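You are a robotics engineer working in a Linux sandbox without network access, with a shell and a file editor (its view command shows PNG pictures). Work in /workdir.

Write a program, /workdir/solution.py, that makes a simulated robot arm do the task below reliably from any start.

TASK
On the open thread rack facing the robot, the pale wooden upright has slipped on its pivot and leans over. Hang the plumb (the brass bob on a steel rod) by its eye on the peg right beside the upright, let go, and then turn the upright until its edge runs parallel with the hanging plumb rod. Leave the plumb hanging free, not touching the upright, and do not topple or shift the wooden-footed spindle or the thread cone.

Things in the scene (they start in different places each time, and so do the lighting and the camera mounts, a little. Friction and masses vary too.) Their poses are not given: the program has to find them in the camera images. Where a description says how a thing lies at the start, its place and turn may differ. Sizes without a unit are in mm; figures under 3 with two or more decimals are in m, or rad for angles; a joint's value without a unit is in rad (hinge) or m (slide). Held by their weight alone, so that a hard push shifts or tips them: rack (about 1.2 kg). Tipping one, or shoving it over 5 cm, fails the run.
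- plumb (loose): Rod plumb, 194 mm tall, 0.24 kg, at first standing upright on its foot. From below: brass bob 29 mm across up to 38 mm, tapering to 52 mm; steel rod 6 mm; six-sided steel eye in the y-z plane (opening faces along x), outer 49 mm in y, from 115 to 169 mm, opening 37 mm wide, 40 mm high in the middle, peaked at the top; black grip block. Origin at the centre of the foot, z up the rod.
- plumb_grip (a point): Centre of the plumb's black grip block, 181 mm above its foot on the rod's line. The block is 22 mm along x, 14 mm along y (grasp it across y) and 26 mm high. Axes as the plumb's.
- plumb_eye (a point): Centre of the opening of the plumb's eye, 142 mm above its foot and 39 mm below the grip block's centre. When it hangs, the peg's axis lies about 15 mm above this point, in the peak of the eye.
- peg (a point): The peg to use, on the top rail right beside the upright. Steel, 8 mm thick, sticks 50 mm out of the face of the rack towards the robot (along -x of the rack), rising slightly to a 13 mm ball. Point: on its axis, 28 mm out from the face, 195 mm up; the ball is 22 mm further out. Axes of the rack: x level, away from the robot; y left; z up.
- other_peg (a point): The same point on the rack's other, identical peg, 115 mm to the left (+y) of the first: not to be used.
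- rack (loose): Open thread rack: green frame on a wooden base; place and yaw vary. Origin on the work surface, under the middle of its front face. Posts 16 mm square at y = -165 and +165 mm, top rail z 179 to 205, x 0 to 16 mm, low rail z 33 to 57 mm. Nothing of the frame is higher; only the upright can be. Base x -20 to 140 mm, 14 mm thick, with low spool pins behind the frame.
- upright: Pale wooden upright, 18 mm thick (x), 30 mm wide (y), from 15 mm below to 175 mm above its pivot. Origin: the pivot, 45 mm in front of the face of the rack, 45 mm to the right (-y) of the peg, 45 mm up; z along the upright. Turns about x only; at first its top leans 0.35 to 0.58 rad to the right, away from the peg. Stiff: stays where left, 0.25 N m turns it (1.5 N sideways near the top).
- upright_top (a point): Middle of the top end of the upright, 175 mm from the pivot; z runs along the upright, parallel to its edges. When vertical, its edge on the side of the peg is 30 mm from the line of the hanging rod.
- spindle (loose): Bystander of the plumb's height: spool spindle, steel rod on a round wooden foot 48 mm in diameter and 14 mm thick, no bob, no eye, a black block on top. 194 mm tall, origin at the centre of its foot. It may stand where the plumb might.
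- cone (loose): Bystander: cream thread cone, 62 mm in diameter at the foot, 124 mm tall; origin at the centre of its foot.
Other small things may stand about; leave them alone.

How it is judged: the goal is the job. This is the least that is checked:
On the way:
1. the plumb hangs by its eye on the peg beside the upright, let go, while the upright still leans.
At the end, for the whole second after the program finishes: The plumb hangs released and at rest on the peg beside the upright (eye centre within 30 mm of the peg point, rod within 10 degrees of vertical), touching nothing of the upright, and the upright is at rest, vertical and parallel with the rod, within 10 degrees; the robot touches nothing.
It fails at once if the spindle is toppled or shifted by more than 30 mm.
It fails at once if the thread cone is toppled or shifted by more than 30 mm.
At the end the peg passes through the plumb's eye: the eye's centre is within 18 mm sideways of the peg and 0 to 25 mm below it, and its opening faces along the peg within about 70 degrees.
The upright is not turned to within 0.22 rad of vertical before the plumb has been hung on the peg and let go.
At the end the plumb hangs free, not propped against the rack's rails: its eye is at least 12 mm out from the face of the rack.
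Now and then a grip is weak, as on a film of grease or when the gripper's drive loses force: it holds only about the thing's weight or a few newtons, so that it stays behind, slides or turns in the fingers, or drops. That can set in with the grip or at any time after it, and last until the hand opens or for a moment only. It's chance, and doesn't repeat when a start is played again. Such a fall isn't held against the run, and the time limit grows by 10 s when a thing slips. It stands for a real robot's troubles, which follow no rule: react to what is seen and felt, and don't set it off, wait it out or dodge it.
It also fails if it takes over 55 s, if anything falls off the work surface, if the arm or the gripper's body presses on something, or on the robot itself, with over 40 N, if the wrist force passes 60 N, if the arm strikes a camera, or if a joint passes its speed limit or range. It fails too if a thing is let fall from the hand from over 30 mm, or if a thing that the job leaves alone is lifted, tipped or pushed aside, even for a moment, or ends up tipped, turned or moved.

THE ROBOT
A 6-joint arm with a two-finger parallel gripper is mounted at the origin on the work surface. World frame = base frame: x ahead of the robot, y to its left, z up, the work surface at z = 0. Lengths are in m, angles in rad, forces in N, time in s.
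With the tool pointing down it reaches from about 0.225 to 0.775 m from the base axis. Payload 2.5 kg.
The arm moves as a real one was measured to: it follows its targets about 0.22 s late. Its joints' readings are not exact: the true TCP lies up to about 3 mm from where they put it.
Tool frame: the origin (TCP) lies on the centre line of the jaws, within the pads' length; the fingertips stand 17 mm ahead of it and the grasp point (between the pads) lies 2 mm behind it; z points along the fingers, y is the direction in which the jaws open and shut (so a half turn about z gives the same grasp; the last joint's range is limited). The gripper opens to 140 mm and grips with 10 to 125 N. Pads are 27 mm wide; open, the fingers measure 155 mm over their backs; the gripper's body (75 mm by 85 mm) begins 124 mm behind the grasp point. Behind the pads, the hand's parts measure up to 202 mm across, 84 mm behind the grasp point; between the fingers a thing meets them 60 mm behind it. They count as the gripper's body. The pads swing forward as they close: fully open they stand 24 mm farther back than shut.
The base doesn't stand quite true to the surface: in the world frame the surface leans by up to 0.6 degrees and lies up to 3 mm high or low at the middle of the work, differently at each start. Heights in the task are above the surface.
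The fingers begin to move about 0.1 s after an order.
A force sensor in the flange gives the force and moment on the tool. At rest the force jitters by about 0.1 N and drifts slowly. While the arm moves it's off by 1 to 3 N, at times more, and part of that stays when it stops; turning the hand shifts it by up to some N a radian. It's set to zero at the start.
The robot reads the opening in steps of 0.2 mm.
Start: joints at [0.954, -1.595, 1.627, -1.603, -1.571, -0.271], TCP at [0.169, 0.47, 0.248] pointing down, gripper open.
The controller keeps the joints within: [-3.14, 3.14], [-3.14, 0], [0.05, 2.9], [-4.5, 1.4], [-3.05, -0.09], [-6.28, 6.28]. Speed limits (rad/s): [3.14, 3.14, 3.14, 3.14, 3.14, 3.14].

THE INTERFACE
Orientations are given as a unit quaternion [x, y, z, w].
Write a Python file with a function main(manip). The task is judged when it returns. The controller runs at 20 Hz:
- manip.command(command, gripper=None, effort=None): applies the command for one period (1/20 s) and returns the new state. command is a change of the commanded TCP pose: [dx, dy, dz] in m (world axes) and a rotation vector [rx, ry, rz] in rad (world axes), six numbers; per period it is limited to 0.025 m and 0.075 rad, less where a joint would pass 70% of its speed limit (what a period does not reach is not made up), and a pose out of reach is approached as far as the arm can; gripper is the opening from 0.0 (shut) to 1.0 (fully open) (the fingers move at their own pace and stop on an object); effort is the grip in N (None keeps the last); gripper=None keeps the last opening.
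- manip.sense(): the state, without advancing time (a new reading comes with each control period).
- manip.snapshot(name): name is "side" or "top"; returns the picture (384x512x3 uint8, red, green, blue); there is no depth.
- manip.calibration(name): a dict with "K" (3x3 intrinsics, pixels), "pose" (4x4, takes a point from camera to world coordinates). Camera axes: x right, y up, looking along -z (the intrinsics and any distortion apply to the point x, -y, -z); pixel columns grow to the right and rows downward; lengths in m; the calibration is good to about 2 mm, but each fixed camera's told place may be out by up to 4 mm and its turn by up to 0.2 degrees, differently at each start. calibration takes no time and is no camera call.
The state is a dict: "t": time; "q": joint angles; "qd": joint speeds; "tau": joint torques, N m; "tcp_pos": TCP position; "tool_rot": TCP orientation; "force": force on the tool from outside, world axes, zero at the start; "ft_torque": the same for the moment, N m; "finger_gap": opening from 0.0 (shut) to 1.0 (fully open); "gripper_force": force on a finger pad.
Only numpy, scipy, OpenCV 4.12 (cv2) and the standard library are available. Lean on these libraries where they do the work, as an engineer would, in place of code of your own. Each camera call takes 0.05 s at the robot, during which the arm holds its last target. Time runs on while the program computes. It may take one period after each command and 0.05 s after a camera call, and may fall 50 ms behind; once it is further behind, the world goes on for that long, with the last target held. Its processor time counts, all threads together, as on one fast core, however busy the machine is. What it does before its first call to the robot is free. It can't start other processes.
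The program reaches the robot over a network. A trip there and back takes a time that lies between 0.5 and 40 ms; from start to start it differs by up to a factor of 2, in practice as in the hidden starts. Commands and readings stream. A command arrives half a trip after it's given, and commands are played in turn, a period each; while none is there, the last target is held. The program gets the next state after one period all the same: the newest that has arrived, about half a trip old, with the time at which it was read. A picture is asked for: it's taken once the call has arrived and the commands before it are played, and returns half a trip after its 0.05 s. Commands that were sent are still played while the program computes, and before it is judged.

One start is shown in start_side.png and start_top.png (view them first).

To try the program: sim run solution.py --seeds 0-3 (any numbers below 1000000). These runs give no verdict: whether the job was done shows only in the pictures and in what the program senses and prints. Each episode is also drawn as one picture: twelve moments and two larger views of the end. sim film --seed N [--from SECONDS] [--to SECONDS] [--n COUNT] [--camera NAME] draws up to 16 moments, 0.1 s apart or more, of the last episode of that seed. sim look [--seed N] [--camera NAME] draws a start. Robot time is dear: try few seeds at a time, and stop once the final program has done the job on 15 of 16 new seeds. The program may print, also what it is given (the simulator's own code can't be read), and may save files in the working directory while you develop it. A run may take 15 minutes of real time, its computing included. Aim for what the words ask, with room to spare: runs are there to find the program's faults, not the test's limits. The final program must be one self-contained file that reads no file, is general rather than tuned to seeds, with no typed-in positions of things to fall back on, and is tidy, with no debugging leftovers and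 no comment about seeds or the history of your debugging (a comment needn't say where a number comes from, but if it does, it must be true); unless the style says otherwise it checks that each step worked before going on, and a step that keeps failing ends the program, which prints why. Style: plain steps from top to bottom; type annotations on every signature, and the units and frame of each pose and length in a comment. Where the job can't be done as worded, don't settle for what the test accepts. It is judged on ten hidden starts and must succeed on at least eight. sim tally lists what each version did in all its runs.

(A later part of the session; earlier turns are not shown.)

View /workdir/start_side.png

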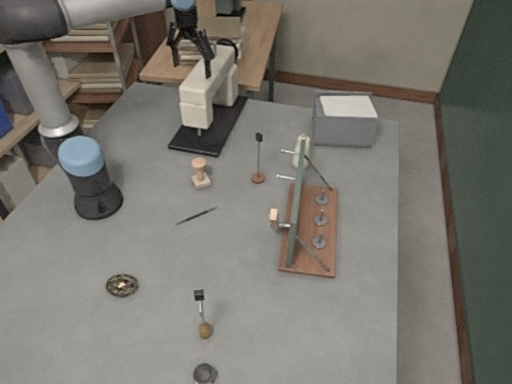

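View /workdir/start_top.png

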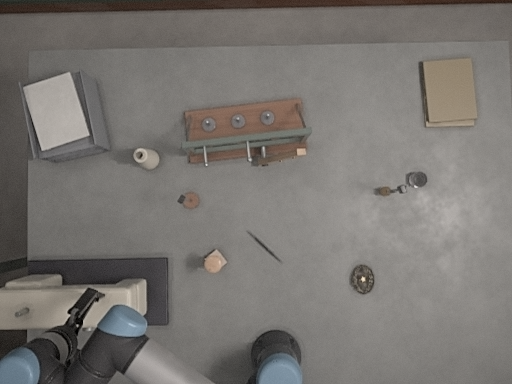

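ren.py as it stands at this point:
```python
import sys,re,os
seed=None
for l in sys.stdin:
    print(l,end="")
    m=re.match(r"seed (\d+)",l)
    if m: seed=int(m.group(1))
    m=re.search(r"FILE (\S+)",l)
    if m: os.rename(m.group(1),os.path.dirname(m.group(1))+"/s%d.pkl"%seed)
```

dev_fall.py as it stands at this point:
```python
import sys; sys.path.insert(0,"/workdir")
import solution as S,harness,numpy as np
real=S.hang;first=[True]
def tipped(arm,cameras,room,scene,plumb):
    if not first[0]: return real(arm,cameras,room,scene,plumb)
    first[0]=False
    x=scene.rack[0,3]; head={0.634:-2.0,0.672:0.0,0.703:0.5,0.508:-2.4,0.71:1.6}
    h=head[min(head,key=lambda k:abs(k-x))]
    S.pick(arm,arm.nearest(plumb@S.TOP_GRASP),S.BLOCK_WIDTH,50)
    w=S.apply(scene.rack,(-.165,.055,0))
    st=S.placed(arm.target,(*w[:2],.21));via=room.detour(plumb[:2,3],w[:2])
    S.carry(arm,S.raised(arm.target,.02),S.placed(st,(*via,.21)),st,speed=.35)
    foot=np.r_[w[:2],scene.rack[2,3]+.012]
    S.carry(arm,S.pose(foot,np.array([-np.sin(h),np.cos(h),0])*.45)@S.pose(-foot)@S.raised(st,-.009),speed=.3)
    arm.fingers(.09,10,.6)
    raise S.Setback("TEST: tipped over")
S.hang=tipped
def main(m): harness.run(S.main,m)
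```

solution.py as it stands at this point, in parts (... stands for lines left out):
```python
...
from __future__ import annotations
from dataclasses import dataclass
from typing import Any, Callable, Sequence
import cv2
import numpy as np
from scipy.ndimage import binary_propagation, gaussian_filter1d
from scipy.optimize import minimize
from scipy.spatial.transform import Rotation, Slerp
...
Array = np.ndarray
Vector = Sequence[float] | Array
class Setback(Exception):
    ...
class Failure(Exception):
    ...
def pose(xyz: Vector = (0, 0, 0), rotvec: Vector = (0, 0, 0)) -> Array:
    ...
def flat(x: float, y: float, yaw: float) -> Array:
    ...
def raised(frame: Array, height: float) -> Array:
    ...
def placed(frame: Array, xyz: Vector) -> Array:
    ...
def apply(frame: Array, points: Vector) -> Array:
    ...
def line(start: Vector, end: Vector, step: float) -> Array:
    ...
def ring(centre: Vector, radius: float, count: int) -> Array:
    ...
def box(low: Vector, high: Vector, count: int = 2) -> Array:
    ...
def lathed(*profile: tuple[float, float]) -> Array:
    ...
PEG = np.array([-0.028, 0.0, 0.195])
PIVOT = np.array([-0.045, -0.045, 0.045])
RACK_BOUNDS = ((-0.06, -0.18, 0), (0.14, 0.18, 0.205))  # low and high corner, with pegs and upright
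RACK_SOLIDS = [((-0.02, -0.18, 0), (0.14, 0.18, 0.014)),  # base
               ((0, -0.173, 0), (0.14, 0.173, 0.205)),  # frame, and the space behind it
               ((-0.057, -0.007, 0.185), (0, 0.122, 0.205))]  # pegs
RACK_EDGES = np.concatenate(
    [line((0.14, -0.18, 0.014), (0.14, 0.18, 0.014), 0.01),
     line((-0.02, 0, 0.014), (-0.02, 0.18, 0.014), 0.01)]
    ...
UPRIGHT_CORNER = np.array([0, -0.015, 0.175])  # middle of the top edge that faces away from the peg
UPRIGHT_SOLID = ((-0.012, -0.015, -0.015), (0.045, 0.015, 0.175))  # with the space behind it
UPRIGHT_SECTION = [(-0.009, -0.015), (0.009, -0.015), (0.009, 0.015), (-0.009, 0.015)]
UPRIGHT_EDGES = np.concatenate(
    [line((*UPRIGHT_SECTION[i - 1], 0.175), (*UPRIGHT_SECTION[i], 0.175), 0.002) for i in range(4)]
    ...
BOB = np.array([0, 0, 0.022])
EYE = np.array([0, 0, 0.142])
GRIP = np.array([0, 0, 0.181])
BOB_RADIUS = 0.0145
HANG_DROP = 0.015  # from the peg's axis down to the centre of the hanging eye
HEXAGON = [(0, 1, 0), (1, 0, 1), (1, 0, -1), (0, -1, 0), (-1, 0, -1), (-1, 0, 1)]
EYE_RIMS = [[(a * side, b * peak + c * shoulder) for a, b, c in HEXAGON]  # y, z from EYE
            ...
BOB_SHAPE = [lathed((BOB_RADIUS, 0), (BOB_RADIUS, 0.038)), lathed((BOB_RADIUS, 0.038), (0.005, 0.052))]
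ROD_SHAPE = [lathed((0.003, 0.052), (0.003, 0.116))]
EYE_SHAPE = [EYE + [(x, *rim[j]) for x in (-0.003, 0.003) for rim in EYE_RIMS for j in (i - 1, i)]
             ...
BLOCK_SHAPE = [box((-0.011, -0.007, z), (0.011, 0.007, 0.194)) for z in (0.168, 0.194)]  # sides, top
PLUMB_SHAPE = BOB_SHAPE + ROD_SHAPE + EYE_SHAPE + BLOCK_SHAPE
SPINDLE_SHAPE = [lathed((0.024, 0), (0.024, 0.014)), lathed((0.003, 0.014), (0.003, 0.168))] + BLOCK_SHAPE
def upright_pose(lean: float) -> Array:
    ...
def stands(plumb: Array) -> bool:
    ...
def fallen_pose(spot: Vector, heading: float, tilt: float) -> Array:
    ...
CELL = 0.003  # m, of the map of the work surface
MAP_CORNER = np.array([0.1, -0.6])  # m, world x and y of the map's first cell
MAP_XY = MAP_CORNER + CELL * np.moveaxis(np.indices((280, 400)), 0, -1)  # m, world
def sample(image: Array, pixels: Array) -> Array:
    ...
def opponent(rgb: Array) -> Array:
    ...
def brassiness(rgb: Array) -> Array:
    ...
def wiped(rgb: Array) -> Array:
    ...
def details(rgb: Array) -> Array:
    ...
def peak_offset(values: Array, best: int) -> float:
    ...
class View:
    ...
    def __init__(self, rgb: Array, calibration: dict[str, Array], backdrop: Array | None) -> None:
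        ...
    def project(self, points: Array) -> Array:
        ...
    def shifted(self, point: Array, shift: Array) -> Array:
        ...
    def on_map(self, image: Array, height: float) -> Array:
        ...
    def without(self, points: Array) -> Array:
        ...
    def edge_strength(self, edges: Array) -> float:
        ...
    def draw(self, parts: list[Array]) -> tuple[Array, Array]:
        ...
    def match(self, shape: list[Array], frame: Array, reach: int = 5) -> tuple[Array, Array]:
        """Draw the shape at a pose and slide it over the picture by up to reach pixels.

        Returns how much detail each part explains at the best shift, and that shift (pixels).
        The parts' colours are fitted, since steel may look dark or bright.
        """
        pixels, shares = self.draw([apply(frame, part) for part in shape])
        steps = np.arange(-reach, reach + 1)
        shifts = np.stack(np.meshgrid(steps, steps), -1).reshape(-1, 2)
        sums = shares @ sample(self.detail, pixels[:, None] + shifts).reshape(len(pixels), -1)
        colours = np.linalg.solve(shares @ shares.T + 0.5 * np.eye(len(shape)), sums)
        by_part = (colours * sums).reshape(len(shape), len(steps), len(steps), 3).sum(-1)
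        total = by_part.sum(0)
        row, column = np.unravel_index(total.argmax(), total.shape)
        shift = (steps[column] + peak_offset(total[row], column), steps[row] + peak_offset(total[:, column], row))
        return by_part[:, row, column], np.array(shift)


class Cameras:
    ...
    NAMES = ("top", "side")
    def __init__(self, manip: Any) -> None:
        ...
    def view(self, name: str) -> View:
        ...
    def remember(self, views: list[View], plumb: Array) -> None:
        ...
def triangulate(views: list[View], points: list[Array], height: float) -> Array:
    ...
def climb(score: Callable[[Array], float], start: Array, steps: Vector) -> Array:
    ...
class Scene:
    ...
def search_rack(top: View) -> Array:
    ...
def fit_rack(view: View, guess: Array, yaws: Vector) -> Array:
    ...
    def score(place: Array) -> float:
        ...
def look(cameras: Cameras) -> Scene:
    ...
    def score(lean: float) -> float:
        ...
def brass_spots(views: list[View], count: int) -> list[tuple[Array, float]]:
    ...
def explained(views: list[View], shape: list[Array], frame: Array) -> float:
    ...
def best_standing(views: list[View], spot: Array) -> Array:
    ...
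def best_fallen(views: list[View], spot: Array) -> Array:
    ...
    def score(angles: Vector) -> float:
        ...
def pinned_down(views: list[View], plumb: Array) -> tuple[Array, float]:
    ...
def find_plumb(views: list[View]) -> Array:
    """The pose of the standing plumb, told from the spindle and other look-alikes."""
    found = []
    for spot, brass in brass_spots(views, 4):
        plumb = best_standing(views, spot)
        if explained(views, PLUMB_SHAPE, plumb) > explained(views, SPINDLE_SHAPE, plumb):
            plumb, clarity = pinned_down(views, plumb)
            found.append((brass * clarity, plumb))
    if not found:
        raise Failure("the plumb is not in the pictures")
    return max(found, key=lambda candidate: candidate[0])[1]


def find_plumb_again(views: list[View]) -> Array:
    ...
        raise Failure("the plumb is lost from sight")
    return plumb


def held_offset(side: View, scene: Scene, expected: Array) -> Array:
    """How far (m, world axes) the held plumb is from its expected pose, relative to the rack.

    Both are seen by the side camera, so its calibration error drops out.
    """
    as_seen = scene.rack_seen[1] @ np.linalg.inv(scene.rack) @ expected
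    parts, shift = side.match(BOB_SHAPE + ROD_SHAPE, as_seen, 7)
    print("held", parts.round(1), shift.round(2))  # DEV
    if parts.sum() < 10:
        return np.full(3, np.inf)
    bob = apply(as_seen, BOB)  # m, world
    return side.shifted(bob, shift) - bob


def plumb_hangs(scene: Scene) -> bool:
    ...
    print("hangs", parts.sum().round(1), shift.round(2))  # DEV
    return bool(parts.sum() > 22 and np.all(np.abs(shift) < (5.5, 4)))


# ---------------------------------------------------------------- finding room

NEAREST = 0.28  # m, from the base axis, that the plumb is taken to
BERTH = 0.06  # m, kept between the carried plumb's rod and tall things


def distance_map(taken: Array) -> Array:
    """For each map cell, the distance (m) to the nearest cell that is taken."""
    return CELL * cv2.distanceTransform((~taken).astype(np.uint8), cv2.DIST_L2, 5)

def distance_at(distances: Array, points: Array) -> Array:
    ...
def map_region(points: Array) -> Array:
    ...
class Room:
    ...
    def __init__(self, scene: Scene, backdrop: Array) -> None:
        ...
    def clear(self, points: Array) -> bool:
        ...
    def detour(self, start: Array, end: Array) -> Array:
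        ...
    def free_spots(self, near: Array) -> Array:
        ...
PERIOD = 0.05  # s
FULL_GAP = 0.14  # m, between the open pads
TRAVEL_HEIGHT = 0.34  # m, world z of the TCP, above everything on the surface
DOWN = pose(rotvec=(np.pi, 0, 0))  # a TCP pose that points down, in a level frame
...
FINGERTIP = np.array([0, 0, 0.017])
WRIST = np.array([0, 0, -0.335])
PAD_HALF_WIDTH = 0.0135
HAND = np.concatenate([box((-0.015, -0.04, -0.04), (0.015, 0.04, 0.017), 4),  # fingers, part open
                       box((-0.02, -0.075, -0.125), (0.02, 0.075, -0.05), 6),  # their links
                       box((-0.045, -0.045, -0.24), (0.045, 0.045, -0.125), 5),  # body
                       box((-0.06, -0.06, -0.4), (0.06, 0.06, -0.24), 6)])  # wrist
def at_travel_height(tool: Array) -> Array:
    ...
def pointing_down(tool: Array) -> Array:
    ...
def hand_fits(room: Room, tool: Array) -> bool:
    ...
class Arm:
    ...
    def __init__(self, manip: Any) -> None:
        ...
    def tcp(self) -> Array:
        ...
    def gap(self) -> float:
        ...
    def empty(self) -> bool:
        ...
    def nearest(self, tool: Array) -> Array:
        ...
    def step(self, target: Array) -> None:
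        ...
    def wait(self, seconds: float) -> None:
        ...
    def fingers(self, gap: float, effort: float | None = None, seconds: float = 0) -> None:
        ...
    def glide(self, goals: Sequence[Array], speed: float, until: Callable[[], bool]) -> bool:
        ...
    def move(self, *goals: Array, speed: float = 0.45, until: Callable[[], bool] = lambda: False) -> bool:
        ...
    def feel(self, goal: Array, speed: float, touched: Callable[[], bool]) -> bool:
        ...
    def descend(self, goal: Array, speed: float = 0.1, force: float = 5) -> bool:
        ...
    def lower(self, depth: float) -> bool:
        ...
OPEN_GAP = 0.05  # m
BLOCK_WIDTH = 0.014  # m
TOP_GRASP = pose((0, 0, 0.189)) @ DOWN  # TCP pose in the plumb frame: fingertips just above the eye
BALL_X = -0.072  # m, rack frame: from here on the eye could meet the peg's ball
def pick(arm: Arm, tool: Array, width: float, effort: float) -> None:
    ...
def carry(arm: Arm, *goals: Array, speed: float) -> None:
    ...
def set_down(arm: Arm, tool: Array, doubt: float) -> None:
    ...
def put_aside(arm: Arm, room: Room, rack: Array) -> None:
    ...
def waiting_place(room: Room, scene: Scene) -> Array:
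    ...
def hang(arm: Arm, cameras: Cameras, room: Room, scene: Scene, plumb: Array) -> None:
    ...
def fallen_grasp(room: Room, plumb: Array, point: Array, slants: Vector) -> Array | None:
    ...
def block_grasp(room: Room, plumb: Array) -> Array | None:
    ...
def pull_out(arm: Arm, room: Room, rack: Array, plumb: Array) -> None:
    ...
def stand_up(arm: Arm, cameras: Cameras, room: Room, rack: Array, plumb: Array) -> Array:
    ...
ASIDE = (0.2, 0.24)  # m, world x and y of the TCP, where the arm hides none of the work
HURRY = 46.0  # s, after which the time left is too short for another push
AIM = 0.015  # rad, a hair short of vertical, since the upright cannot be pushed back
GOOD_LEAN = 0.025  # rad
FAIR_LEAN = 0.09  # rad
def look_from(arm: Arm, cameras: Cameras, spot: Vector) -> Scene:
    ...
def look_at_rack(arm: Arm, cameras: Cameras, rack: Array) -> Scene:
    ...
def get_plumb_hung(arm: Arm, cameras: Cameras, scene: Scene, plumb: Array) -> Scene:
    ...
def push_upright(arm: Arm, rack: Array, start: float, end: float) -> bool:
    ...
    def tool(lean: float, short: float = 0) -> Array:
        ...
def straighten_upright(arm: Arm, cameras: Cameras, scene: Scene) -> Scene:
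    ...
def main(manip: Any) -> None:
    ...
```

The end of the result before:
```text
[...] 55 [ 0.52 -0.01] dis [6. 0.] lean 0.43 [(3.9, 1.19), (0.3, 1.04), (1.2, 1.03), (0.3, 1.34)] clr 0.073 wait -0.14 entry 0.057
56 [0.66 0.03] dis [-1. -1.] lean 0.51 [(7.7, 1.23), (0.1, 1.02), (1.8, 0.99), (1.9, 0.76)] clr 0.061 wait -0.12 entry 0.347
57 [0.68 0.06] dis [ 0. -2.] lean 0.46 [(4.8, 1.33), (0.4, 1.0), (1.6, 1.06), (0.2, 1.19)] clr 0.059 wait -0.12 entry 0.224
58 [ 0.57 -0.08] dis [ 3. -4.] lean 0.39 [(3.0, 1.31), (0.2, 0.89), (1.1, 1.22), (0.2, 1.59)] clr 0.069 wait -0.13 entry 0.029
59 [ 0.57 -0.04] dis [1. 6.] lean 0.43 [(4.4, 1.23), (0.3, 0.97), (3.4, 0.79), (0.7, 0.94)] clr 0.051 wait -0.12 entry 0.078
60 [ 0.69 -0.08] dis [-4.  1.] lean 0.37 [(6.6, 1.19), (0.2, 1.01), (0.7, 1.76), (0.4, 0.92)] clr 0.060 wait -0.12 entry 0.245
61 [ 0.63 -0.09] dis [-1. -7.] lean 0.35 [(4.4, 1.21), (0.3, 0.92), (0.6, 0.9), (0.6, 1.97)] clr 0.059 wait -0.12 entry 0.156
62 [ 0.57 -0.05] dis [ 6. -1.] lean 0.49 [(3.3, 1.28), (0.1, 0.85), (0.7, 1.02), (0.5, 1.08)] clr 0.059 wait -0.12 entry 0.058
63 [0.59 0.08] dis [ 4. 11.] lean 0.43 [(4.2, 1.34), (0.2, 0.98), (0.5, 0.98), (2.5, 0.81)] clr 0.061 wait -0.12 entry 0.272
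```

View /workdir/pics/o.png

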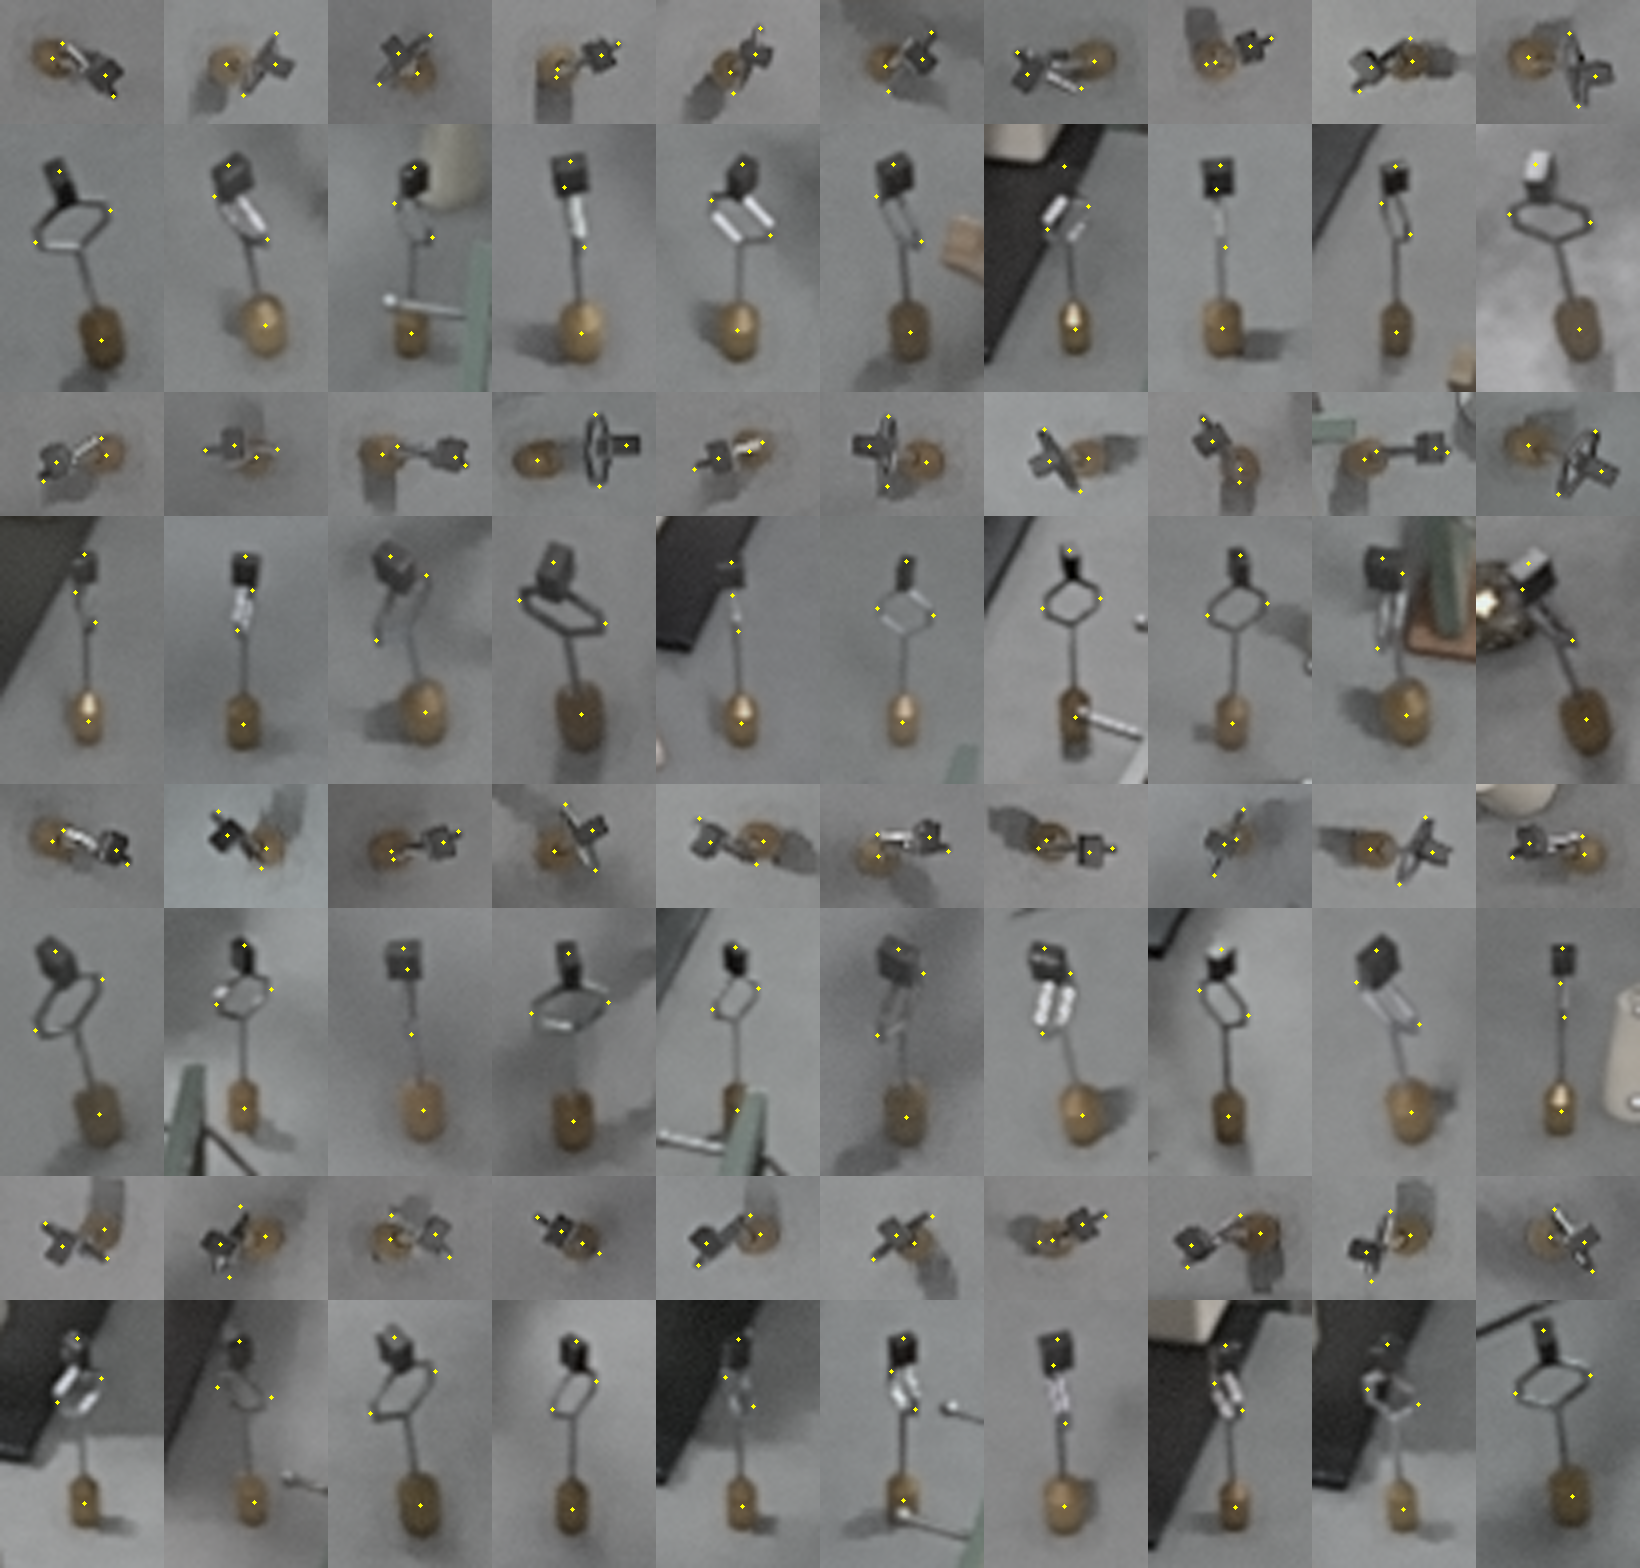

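```bash
cd /workdir; sed -i 's/found.append((brass \* clarity, plumb))/found.append((brass ** 2 * clarity, plumb))/' solution.py; cp solution.py solution_dev.py; grep -v "# DEV" solution_dev.py > solution.py; sed -i 's/import solution as S/import solution_dev as S/' dev_fall.py; awk 'length>110{print FILENAME":"FNR": "length}' solution.py; wc -l solution.py; sed -n '/^# -* the arm/,$p' solution.py;  sim run dev_fall.py --seeds 9 | python3 ren.py | grep -v -e FILE -e printed
```

```text
solution.py:261: 114
solution.py:692: 112
solution.py:740: 113
solution.py:774: 113
solution.py:821: 112
solution.py:842: 116
solution.py:847: 112
894 solution.py
# ---------------------------------------------------------------- the arm

PERIOD = 0.05  # s
FULL_GAP = 0.14  # m, between the open pads
TRAVEL_HEIGHT = 0.34  # m, world z of the TCP, above everything on the surface
DOWN = pose(rotvec=(np.pi, 0, 0))  # a TCP pose that points down, in a level frame

# Tool frame, m.
FINGERTIP = np.array([0, 0, 0.017])
WRIST = np.array([0, 0, -0.335])
PAD_HALF_WIDTH = 0.0135
HAND = np.concatenate([box((-0.015, -0.04, -0.04), (0.015, 0.04, 0.017), 4),  # fingers, part open
                       box((-0.02, -0.075, -0.125), (0.02, 0.075, -0.05), 6),  # their links
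                       box((-0.045, -0.045, -0.24), (0.045, 0.045, -0.125), 5),  # body
                       box((-0.06, -0.06, -0.4), (0.06, 0.06, -0.24), 6)])  # wrist


def at_travel_height(tool: Array) -> Array:
    """The TCP pose moved up or down to the travel height."""
    return raised(tool, TRAVEL_HEIGHT - tool[2, 3])


def pointing_down(tool: Array) -> Array:
    """The TCP pose turned about its level jaw axis until it points down."""
    return pose(tool[:3, 3], (0, 0, np.arctan2(tool[0, 1], -tool[1, 1]))) @ DOWN


def hand_fits(room: Room, tool: Array) -> bool:
    """Whether the arm can take the TCP pose with the hand clear of tall things."""
    return 0.21 < np.linalg.norm(apply(tool, WRIST)[:2]) < 0.7 and room.clear(apply(tool, HAND))


class Arm:
    """Smooth, guarded TCP moves on top of the controller's pose increments."""

    def __init__(self, manip: Any) -> None:
        self.manip = manip
        self.state = manip.sense()
        self.target = self.tcp()  # the commanded TCP pose

    def tcp(self) -> Array:
        """The measured TCP pose."""
        return pose(self.state["tcp_pos"], Rotation.from_quat(self.state["tool_rot"]).as_rotvec())

    def gap(self) -> float:
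        """The opening between the pads (m)."""
        return self.state["finger_gap"] * FULL_GAP

    def empty(self) -> bool:
        """Whether the fingers have closed on nothing."""
        return self.gap() < 0.003

    def nearest(self, tool: Array) -> Array:
        """Of a TCP pose and its half-turned twin, the one that turns the wrist less."""
        return max(tool, tool @ flat(0, 0, np.pi), key=lambda twin: twin[:3, 1] @ self.target[:3, 1])

    def step(self, target: Array) -> None:
        """Command, for one period, a TCP pose that is close to the last."""
        turn = Rotation.from_matrix(target[:3, :3] @ self.target[:3, :3].T).as_rotvec()
        self.state = self.manip.command(np.r_[target[:3, 3] - self.target[:3, 3], turn])
        self.target = target

    def wait(self, seconds: float) -> None:
        """Hold the target."""
        for _ in range(round(seconds / PERIOD)):
            self.step(self.target)

    def fingers(self, gap: float, effort: float | None = None, seconds: float = 0) -> None:
        """Order an opening (m) and a grip force, and give the fingers some time."""
        self.state = self.manip.command(np.zeros(6), gripper=gap / FULL_GAP, effort=effort)
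        self.wait(seconds)

    def glide(self, goals: Sequence[Array], speed: float, until: Callable[[], bool]) -> bool:
        """Command a way through TCP poses at speed (m/s), corners rounded. True if until() cut it short."""
        poses = np.array([self.target, *goals])
        turns = Rotation.from_matrix(poses[:, :3, :3])
        places = poses[:, :3, 3]  # m, world
        lengths = np.linalg.norm(np.diff(places, axis=0), axis=1)
        angles = (turns[1:] * turns[:-1].inv()).magnitude()
        # The last joint also makes up for the base's swing, and the controller drops what is too fast.
        way = np.linspace(places[:-1], places[1:], 11)
        swings = 10 * np.abs(np.diff(np.arctan2(way[..., 1], way[..., 0]), axis=0)).max(0)
        seconds = np.max([lengths / speed, angles / 1.3, (angles + swings) / 1.8], axis=0)
        knots = np.r_[0, np.cumsum(seconds + 1e-3)]
        times = np.arange(-4 * PERIOD, knots[-1] + 5 * PERIOD, PERIOD).clip(0, knots[-1])
        track = np.stack([np.interp(times, knots, column) for column in (*places.T, knots)], 1)
        track = gaussian_filter1d(track, 2, axis=0, mode="nearest", truncate=2)
        for xyz, turn in zip(track[:, :3], Slerp(knots, turns)(track[:, 3].clip(0, knots[-1])).as_rotvec()):
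            self.step(pose(xyz, turn))
            if until():
                return True
        return False

    def move(self, *goals: Array, speed: float = 0.45, until: Callable[[], bool] = lambda: False) -> bool:
        """Glide through the TCP poses and see the arm arrive at the last. True if until() cut it short."""
        for _ in range(3):
            if self.glide(goals, speed, until):
                return True
            for _ in range(round(0.8 / PERIOD)):
                self.step(self.target)
                if until():
                    return True
                miss = np.linalg.inv(self.target) @ self.tcp()  # tool frame
                if np.linalg.norm(miss[:3, 3]) < 0.0012 and np.abs(miss[:3, :3] - np.eye(3)).max() < 0.01:
                    return False
            goals, self.target = goals[-1:], self.tcp()
        raise Failure(f"the arm cannot reach {goals[0][:3, 3].round(3)}")

    def feel(self, goal: Array, speed: float, touched: Callable[[], bool]) -> bool:
        """Creep to a TCP pose at speed (m/s); on a touch, stay where the arm is and return True."""
        if not self.move(goal, speed=speed, until=touched):
            return False
        self.step(self.tcp())
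        self.wait(0.3)
        return True

    def descend(self, goal: Array, speed: float = 0.1, force: float = 5) -> bool:
        """Go down to a TCP pose at speed (m/s); True if something bore up with that force first."""
        free = self.state["force"][2]
        return self.feel(goal, speed, lambda: self.state["force"][2] - free > force)

    def lower(self, depth: float) -> bool:
        """Creep down by up to depth (m); True if something took the plumb's weight."""
        return self.descend(raised(self.target, -depth), 0.012, 2.5)


# ---------------------------------------------------------------- handling the plumb

OPEN_GAP = 0.05  # m
BLOCK_WIDTH = 0.014  # m
TOP_GRASP = pose((0, 0, 0.189)) @ DOWN  # TCP pose in the plumb frame: fingertips just above the eye
BALL_X = -0.072  # m, rack frame: from here on the eye could meet the peg's ball


def pick(arm: Arm, tool: Array, width: float, effort: float) -> None:
    """Come in along the fingers to a TCP pose, and grip what should be width (m) thick."""
    approach = tool @ pose((0, 0, -0.05))
    arm.fingers(width + OPEN_GAP - BLOCK_WIDTH)
    arm.move(at_travel_height(arm.target), at_travel_height(approach), approach)
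    if arm.descend(tool):
        raise Setback("the fingers met something on the way down")
    arm.fingers(0, effort, 0.5)
    gap = arm.gap()
    if not -0.009 < gap - width < 0.003:
        arm.fingers(width + OPEN_GAP - BLOCK_WIDTH, seconds=0.5)
        raise Setback(f"the fingers closed to {gap * 1000:.0f} mm, not on {width * 1000:.0f} mm")


def carry(arm: Arm, *goals: Array, speed: float) -> None:
    """Move through the TCP poses at speed (m/s), stopping if the plumb leaves the hand."""
    if arm.move(*goals, speed=speed, until=arm.empty):
        raise Setback("the plumb slipped out of the fingers")


def set_down(arm: Arm, tool: Array, doubt: float) -> None:
    """Lower the plumb until it stands, which it should within doubt (m) of the TCP pose, and let go."""
    carry(arm, raised(tool, doubt), speed=0.2)
    if not arm.lower(2 * doubt) and not arm.empty():
        raise Failure("the work surface is not felt under the plumb")
    arm.fingers(OPEN_GAP, 10, 0.5)
    arm.move(arm.target @ pose((0, 0, -0.05)), speed=0.2)


def put_aside(arm: Arm, room: Room, rack: Array) -> None:
    """Stand the plumb, held from above, on the nearest free spot, to grip it afresh."""
    spot = room.free_spots(arm.target[:2, 3])[0]  # m, world
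    carry(arm, placed(arm.target, (*spot, arm.target[2, 3])), speed=0.15)
    slide = 0.008  # m, allowed for the block having slid down between the pads
    set_down(arm, placed(arm.target, (*spot, rack[2, 3] + TOP_GRASP[2, 3] + slide)), 0.018)


def waiting_place(room: Room, scene: Scene) -> Array:
    """Where (m, rack frame) the eye waits before the peg: far enough out for the side camera to see the bob."""
    camera = apply(np.linalg.inv(scene.rack), scene.views[1].origin)  # m, rack frame
    eye = np.array([-0.12, 0, PEG[2]])
    while True:
        bob = eye - EYE + BOB
        sight = bob + (camera - bob) * (0.21 - bob[2]) / (camera[2] - bob[2])  # level with the upright's top
        further = eye - (0.01, 0, 0)
        if sight[0] < PIVOT[0] - 0.025 or distance_at(room.to_tall, apply(scene.rack, [further]))[0] < 0.045:
            return eye
        eye = further


def hang(arm: Arm, cameras: Cameras, room: Room, scene: Scene, plumb: Array) -> None:
    """Pick up the standing plumb, thread its eye over the peg, lower it and let go."""
    pick(arm, arm.nearest(plumb @ TOP_GRASP), BLOCK_WIDTH, 50)

    waiting = waiting_place(room, scene)
    stage = arm.nearest(scene.rack @ pose(waiting - EYE) @ TOP_GRASP)
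    via = room.detour(plumb[:2, 3], stage[:2, 3])  # m, world
    carry(arm, raised(arm.target, stage[2, 3] - arm.target[2, 3]), speed=0.12)
    carry(arm, placed(stage, (*via, stage[2, 3])), stage, speed=0.2)

    side = cameras.view("side")
    offset = held_offset(side, scene, arm.tcp() @ np.linalg.inv(TOP_GRASP))
    if np.linalg.norm(offset) > 0.011:
        put_aside(arm, room, scene.rack)
        raise Setback("the plumb slid or turned in the fingers")

    before, over = (pose(scene.rack[:3, 0] * (x - waiting[0]) - offset) @ stage for x in (BALL_X, PEG[0]))
    carry(arm, before, speed=0.12)
    free = arm.state["ft_torque"]
    bumped = arm.feel(over, 0.04, lambda: arm.empty() or np.linalg.norm(arm.state["ft_torque"] - free) > 0.5)
    if bumped or not arm.lower(HANG_DROP + 0.012):
        carry(arm, raised(arm.target, over[2, 3] - arm.target[2, 3]), speed=0.05)
        carry(arm, pose(-offset) @ stage, speed=0.08)
        put_aside(arm, room, scene.rack)
        raise Setback("the eye missed the peg")
    arm.fingers(0.04, 10, 0.4)


def fallen_grasp(room: Room, plumb: Array, point: Array, slants: Vector) -> Array | None:
    """A TCP pose that takes the fallen plumb at point (m, plumb frame), if the hand has room for one.

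    The slants are tried in turn; a positive one leans the hand towards the plumb's top end.
    """
    place = apply(plumb, point)  # m, world
    heading = np.arctan2(plumb[1, 2], plumb[0, 2])
    for slant in slants:
        tool = pose(place, (0, 0, heading)) @ pose(rotvec=(0, slant, 0)) @ DOWN @ pose((0, 0, 0.005) - FINGERTIP)
        lowest = apply(tool, FINGERTIP)[2] - PAD_HALF_WIDTH * abs(np.sin(slant))  # m, world z
        tool = raised(tool, max(0.006 - lowest, 0))
        if hand_fits(room, tool):
            return tool
    return None


def block_grasp(room: Room, plumb: Array) -> Array | None:
    """A TCP pose on the fallen plumb's block, slanted if possible so that the hand ends up high."""
    return fallen_grasp(room, plumb, GRIP + (0, 0, 0.003), (0.45, 0.25, 0))


def pull_out(arm: Arm, room: Room, rack: Array, plumb: Array) -> None:
    """Draw the fallen plumb by its bob until there is room, and some to spare, to grip its block."""
    tool = fallen_grasp(room, plumb, BOB, (0, -0.3, -0.6))
    bob = apply(plumb, BOB)[:2]  # m, world
    heading = np.arctan2(plumb[1, 2], plumb[0, 2])
    for forward in (flat(0, 0, heading)[:3, 0], rack[:3, 0]):  # back along the rod, or away from the rack
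        for pull in -np.arange(0.04, 0.25, 0.01)[:, None] * forward:  # m, world axes
            if tool is None or not hand_fits(room, pose(pull) @ tool):
                break
            short = pull + 0.02 * forward  # it may roll a little when let go
            if block_grasp(room, fallen_pose(bob + short[:2], heading, np.pi / 2)) is not None:
                tool = arm.nearest(tool)
                pick(arm, tool, 2 * BOB_RADIUS, 50)
                carry(arm, raised(tool, 0.012), raised(pose(pull) @ tool, 0.012), speed=0.15)
                set_down(arm, pose(pull) @ tool, 0.006)
                arm.move(at_travel_height(arm.target))
                return
    raise Failure("the fallen plumb lies where the hand has no room to take it")


def stand_up(arm: Arm, cameras: Cameras, room: Room, rack: Array, plumb: Array) -> Array:
    """Take the fallen plumb by its block, swing it upright and stand it on a free spot; returns its new pose."""
    tool = block_grasp(room, plumb)
    if tool is None:
        pull_out(arm, room, rack, plumb)
        plumb = find_plumb_again([cameras.view("side")])
        tool = block_grasp(room, plumb)
        if tool is None or stands(plumb):
            raise Setback("the plumb does not lie where it was drawn to")
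    tool = arm.nearest(tool)
    grasp = np.linalg.inv(plumb) @ tool  # TCP pose in the plumb frame

    # The wrist bends best with the hand out to the robot's right, pointing left and a little inwards.
    ends = (raised(flat(*spot, np.arctan2(spot[1], spot[0]) + turn), rack[2, 3]) @ grasp
            for spot in room.free_spots(apply(rack, (-0.2, 0, 0))[:2])[:300] for turn in (1.75, 1.5, 2.0))
    end = next((end for end in ends if hand_fits(room, end)), None)
    if end is None:
        raise Failure("there is no room to stand the plumb up")

    pick(arm, tool, BLOCK_WIDTH, 80)
    above = at_travel_height(end)
    carry(arm, pointing_down(at_travel_height(tool)), pointing_down(above), above, speed=0.35)
    set_down(arm, end, 0.012)
    return end @ np.linalg.inv(grasp)


# ---------------------------------------------------------------- the job

ASIDE = (0.2, 0.24)  # m, world x and y of the TCP, where the arm hides none of the work
HURRY = 46.0  # s, after which the time left is too short for another push
AIM = 0.015  # rad, a hair short of vertical, since the upright cannot be pushed back
GOOD_LEAN = 0.025  # rad
FAIR_LEAN = 0.09  # rad


def look_from(arm: Arm, cameras: Cameras, spot: Vector) -> Scene:
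    """Lift the hand clear, take it to above spot (m, world x and y) and look."""
    above = at_travel_height(arm.target)
    arm.move(above, pointing_down(above), placed(pointing_down(above), (*spot, TRAVEL_HEIGHT)))
    return look(cameras)


def look_at_rack(arm: Arm, cameras: Cameras, rack: Array) -> Scene:
    """Draw the hand back from the rack and look."""
    return look_from(arm, cameras, (NEAREST, rack[1, 3]))


def get_plumb_hung(arm: Arm, cameras: Cameras, scene: Scene, plumb: Array) -> Scene:
    """Hang the plumb, starting over from wherever a setback leaves it; returns a look that shows it hanging."""
    for _ in range(5):
        room = Room(scene, cameras.backdrops["top"])
        try:
            if not stands(plumb):
                plumb = stand_up(arm, cameras, room, scene.rack, plumb)
            hang(arm, cameras, room, scene, plumb)
            scene = look_at_rack(arm, cameras, scene.rack)
            if plumb_hangs(scene):
                return scene
            raise Setback("the plumb is not seen on the peg")
        except Setback as setback:
            print(f"{arm.state['t']:.1f} s: {setback}")
        scene = look_from(arm, cameras, ASIDE)
        if plumb_hangs(scene):
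            return scene
        plumb = find_plumb_again(scene.views)
    raise Failure("the plumb does not hang after five tries")


def push_upright(arm: Arm, rack: Array, start: float, end: float) -> bool:
    """Push the upright's top corner with the side of the fingers from lean start to lean end, if they get there."""
    def tool(lean: float, short: float = 0) -> Array:
        """The TCP pose that is short (m) of touching the corner at that lean."""
        # The fingers rise faster than the corner, so that friction helps the turn and spares the rack.
        overlap = 0.013 + 0.025 * (lean - end)  # m, of the fingertips below the corner
        tips = apply(upright_pose(lean), UPRIGHT_CORNER) - (0, PAD_HALF_WIDTH + short, overlap)  # m, rack frame
        return arm.nearest(rack @ pose(tips, (0, 0, np.pi / 2)) @ DOWN @ pose(-FINGERTIP))

    entry = tool(start, 0.012)
    arm.fingers(0.005)
    arm.move(at_travel_height(entry), raised(entry, 0.045))
    if arm.descend(entry):
        print(f"{arm.state['t']:.1f} s: the fingers met something beside the upright")
        return False
    arm.move(*[tool(lean) for lean in np.linspace(start, end, 7)], speed=0.06)
    arm.move(tool(end, 0.008), speed=0.08)
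    return True


def straighten_upright(arm: Arm, cameras: Cameras, scene: Scene) -> Scene:
    """Push the upright, look, and push on by what is left; returns the last look."""
    rack, start, end = scene.rack, scene.lean, AIM
    for _ in range(3):
        pushed = push_upright(arm, rack, start, end)
        scene = look_at_rack(arm, cameras, rack)
        if scene.lean < (FAIR_LEAN if arm.state["t"] > HURRY else GOOD_LEAN):
            break
        if scene.lean > FAIR_LEAN:
            rack, start, end = scene.rack, scene.lean, AIM
        elif pushed:
            start, end = end, end - scene.lean
    if abs(scene.lean) > FAIR_LEAN:
        raise Failure(f"the upright still leans by {np.degrees(scene.lean):.0f} degrees")
    return scene


def main(manip: Any) -> None:
    """Do the job, or print why it had to stop."""
    arm, cameras = Arm(manip), Cameras(manip)
    try:
        scene = look(cameras)
        plumb = find_plumb(scene.views)
        cameras.remember(scene.views, plumb)

        # The pads swing down as they close, so the hand rises before the fingers move.
        arm.move(at_travel_height(arm.target))
        scene = get_plumb_hung(arm, cameras, scene, plumb)
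        scene = straighten_upright(arm, cameras, scene)
        if not plumb_hangs(scene):
            raise Failure("the plumb is no longer seen on the peg")
        print(f"Done: the plumb hangs, and the upright leans by {np.degrees(scene.lean):.1f} degrees")
    except Failure as failure:
        print(f"Stopped: {failure}")
seed 9: ran (64.15 s, 2.98 s of it while the program computed)
  peaks (forces smoothed over 0.04 s; joint_speed as a share of its limit): {'wrist_N': 13.78, 'joint_speed': 0.51}
    9.9 s: TEST: tipped over
    hangs 7.3 [6.07 7.  ]
    again [ 0.559 -0.06 ] [7.5, 21.5] [[0.84, 0.448, 0.306], [0.542, -0.071, 0.014]]
    again [ 0.406 -0.141] [3.2, 66.6] [[0.842, 0.54, 0.0], [0.396, -0.169, 0.014]]
    32.55 upright in hand [ 0.5194 -0.1319  0.3395] [-0.2  0.1 -3.1] gap 9.6 gf 78
    37.75 stood -3.7 [ 0.5171 -0.1808  0.1804] [ 0.1  0.6 -1.6] gap 50.1 gf 0
    45.35 stage [ 0.5828 -0.1286  0.2419] [-2.9 -3.4 -2.2] gap 11.6 gf 50
    held [49.9 40.5 18.7] [-0.93 -0.78]
    offset [-2.8  0.9  1.2]
    48.33 threaded False [ 0.677  -0.1215  0.2406] [-3.2 -2.8 -2.8] gap 11.6 gf 50
    50.38 lowered 14.8 [ 0.6781 -0.1209  0.2259] [-2.9 -0.6 -0.2] gap 11.6 gf 50
    hangs 56.0 [0.72 1.26]
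    53.52 hung [ 0.28   -0.1181  0.34  ] [-2.6 -2.7 -1. ] gap 40.0 gf 0
    57.02 push [ 0.6724 -0.2892  0.1829] [ 0.2  1.4 -0.2] gap 5.0 gf 0
    59.42 pushed [ 0.6649 -0.1975  0.2233] [ 0.   0.1 -1.9] gap 5.0 gf 1
    lean 0.510 0.015 0.015 [ 0. -0.  0.]
    hangs 55.1 [0.7  1.31]
    Done: the plumb hangs, and the upright leans by 0.9 degrees
seed 9 drawn, picture: /workdir/pics/film_94_9.png
1 run
```

```bash
cd /workdir; python3 - <<'E'
s=open("solution.py").read()
def rep(a,b,n=1):
    global s
    assert s.count(a)==n,(a,s.count(a))
    s=s.replace(a,b)
rep('''        shift = (steps[column] + peak_offset(total[row], column), steps[row] + peak_offset(total[:, column], row))
        return by_part[:, row, column], np.array(shift)
''','''        fraction = peak_offset(total[row], column), peak_offset(total[:, column], row)
        return by_part[:, row, column], steps[[column, row]] + np.array(fraction)
''')
rep("Where (m, rack frame) the eye waits before the peg: far enough out for the side camera to see the bob.","Where (m, rack frame) the eye waits before the peg, so that the side camera sees the bob.")
rep('''        sight = bob + (camera - bob) * (0.21 - bob[2]) / (camera[2] - bob[2])  # level with the upright's top
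''','''        sight = bob + (camera - bob) * (0.21 - bob[2]) / (camera[2] - bob[2])  # at the upright's height
''')
rep('''        tool = pose(place, (0, 0, heading)) @ pose(rotvec=(0, slant, 0)) @ DOWN @ pose((0, 0, 0.005) - FINGERTIP)
''','''        facing = pose(place, (0, 0, heading)) @ pose(rotvec=(0, slant, 0)) @ DOWN
        tool = facing @ pose((0, 0, 0.005) - FINGERTIP)
''')
rep("Take the fallen plumb by its block, swing it upright and stand it on a free spot; returns its new pose.","Take the fallen plumb by its block and stand it on a free spot; returns its new pose.")
rep("Hang the plumb, starting over from wherever a setback leaves it; returns a look that shows it hanging.","Hang the plumb, from wherever a setback leaves it; returns a look that shows it hanging.")
rep('''Push the upright's top corner with the side of the fingers from lean start to lean end, if they get there."""''','''Push the upright's top corner with the side of the fingers, from lean start to lean end.

    Returns False if the fingers could not get down beside it.
    """''')
rep('''        tips = apply(upright_pose(lean), UPRIGHT_CORNER) - (0, PAD_HALF_WIDTH + short, overlap)  # m, rack frame
''','''        corner = apply(upright_pose(lean), UPRIGHT_CORNER)  # m, rack frame
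        tips = corner - (0, PAD_HALF_WIDTH + short, overlap)
''')
rep("since the upright cannot be pushed back","since the plumb is in the way of pushing back")
rep("GOOD_LEAN = 0.025  # rad\nFAIR_LEAN = 0.09  # rad","GOOD_LEAN = 0.025  # rad, from which on the upright is pushed again\nFAIR_LEAN = 0.09  # rad, the most that is accepted when time or tries run out")
rep("HURRY = 46.0  # s, after which the time left is too short for another push","HURRY = 46.0  # s, after which the time left may be too short for another push")
rep("    carry(arm, raised(tool, doubt), speed=0.2)","    carry(arm, raised(tool, doubt), speed=0.3)")
rep("    set_down(arm, end, 0.012)","    set_down(arm, end, 0.01)")
rep('''    waiting = waiting_place(room, scene)
    stage = arm.nearest(scene.rack @ pose(waiting - EYE) @ TOP_GRASP)
''','''    # Carry it, at the height for threading, to in front of the peg.
    waiting = waiting_place(room, scene)  # m, rack frame
    stage = arm.nearest(scene.rack @ pose(waiting - EYE) @ TOP_GRASP)  # TCP pose
''')
rep('''    side = cameras.view("side")
    offset = held_offset(side, scene, arm.tcp() @ np.linalg.inv(TOP_GRASP))
''','''    # See how it sits in the hand.
    offset = held_offset(cameras.view("side"), scene, arm.tcp() @ np.linalg.inv(TOP_GRASP))  # m, world axes
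''')
rep('''    before, over = (pose(''','''    # Pass the eye over the ball, feeling for a bump, and lower it until the peg takes the weight.
    before, over = (pose(''')
rep('''    free = arm.state["ft_torque"]
''','''    free = arm.state["ft_torque"]  # N m; it shows a light side load better than the force does
''')
rep('''    Both are seen by the side camera, so its calibration error drops out.
''','''    Both are seen by the side camera, so its calibration error drops out. Infinite if it is not seen.
''')
rep("BERTH = 0.06  # m, kept between the carried plumb's rod and tall things","BERTH = 0.06  # m, the gap sought between the carried plumb's rod and tall things")
open("solution.py","w").write(s)
E
awk 'length>110{print FILENAME":"FNR": "length}' solution.py; grep -n "DEV\|mark(\|seed" solution.py; python3 -c "import solution"; sim run solution.py --seeds 100-105
```

```text
seed 100: ran (49.74 s, 3.12 s of it while the program computed)
  peaks (forces smoothed over 0.04 s; joint_speed as a share of its limit): {'wrist_N': 17.21, 'joint_speed': 0.49}
  printed:
    16.0 s: the plumb slid or turned in the fingers
    Done: the plumb hangs, and the upright leans by 0.0 degrees
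seed 101: ran (36.6 s, 2.05 s of it while the program computed)
  peaks (forces smoothed over 0.04 s; joint_speed as a share of its limit): {'wrist_N': 4.3, 'joint_speed': 0.4}
  printed:
    Done: the plumb hangs, and the upright leans by 0.0 degrees
seed 102: ran (35.4 s, 2.09 s of it while the program computed)
  peaks (forces smoothed over 0.04 s; joint_speed as a share of its limit): {'wrist_N': 9.29, 'joint_speed': 0.4}
  printed:
    Done: the plumb hangs, and the upright leans by 0.0 degrees
seed 103: ran (26.86 s, 1.68 s of it while the program computed)
  peaks (forces smoothed over 0.04 s; joint_speed as a share of its limit): {'wrist_N': 3.68, 'joint_speed': 0.42}
  printed:
    Done: the plumb hangs, and the upright leans by 0.0 degrees
seed 104: ran (34.19 s, 1.97 s of it while the program computed)
  peaks (forces smoothed over 0.04 s; joint_speed as a share of its limit): {'wrist_N': 5.32, 'joint_speed': 0.57}
  printed:
    Done: the plumb hangs, and the upright leans by -0.3 degrees
seed 105: ran (28.75 s, 1.84 s of it while the program computed)
  peaks (forces smoothed over 0.04 s; joint_speed as a share of its limit): {'wrist_N': 5.81, 'joint_speed': 0.58}
  printed:
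    Done: the plumb hangs, and the upright leans by 0.9 degrees
seed 100 drawn, picture: /workdir/pics/film_100_100.png
seed 101 drawn, picture: /workdir/pics/film_100_101.png
seed 102 drawn, picture: /workdir/pics/film_100_102.png
seed 103 drawn, picture: /workdir/pics/film_100_103.png
seed 104 drawn, picture: /workdir/pics/film_100_104.png
seed 105 drawn, picture: /workdir/pics/film_100_105.png
6 run
```

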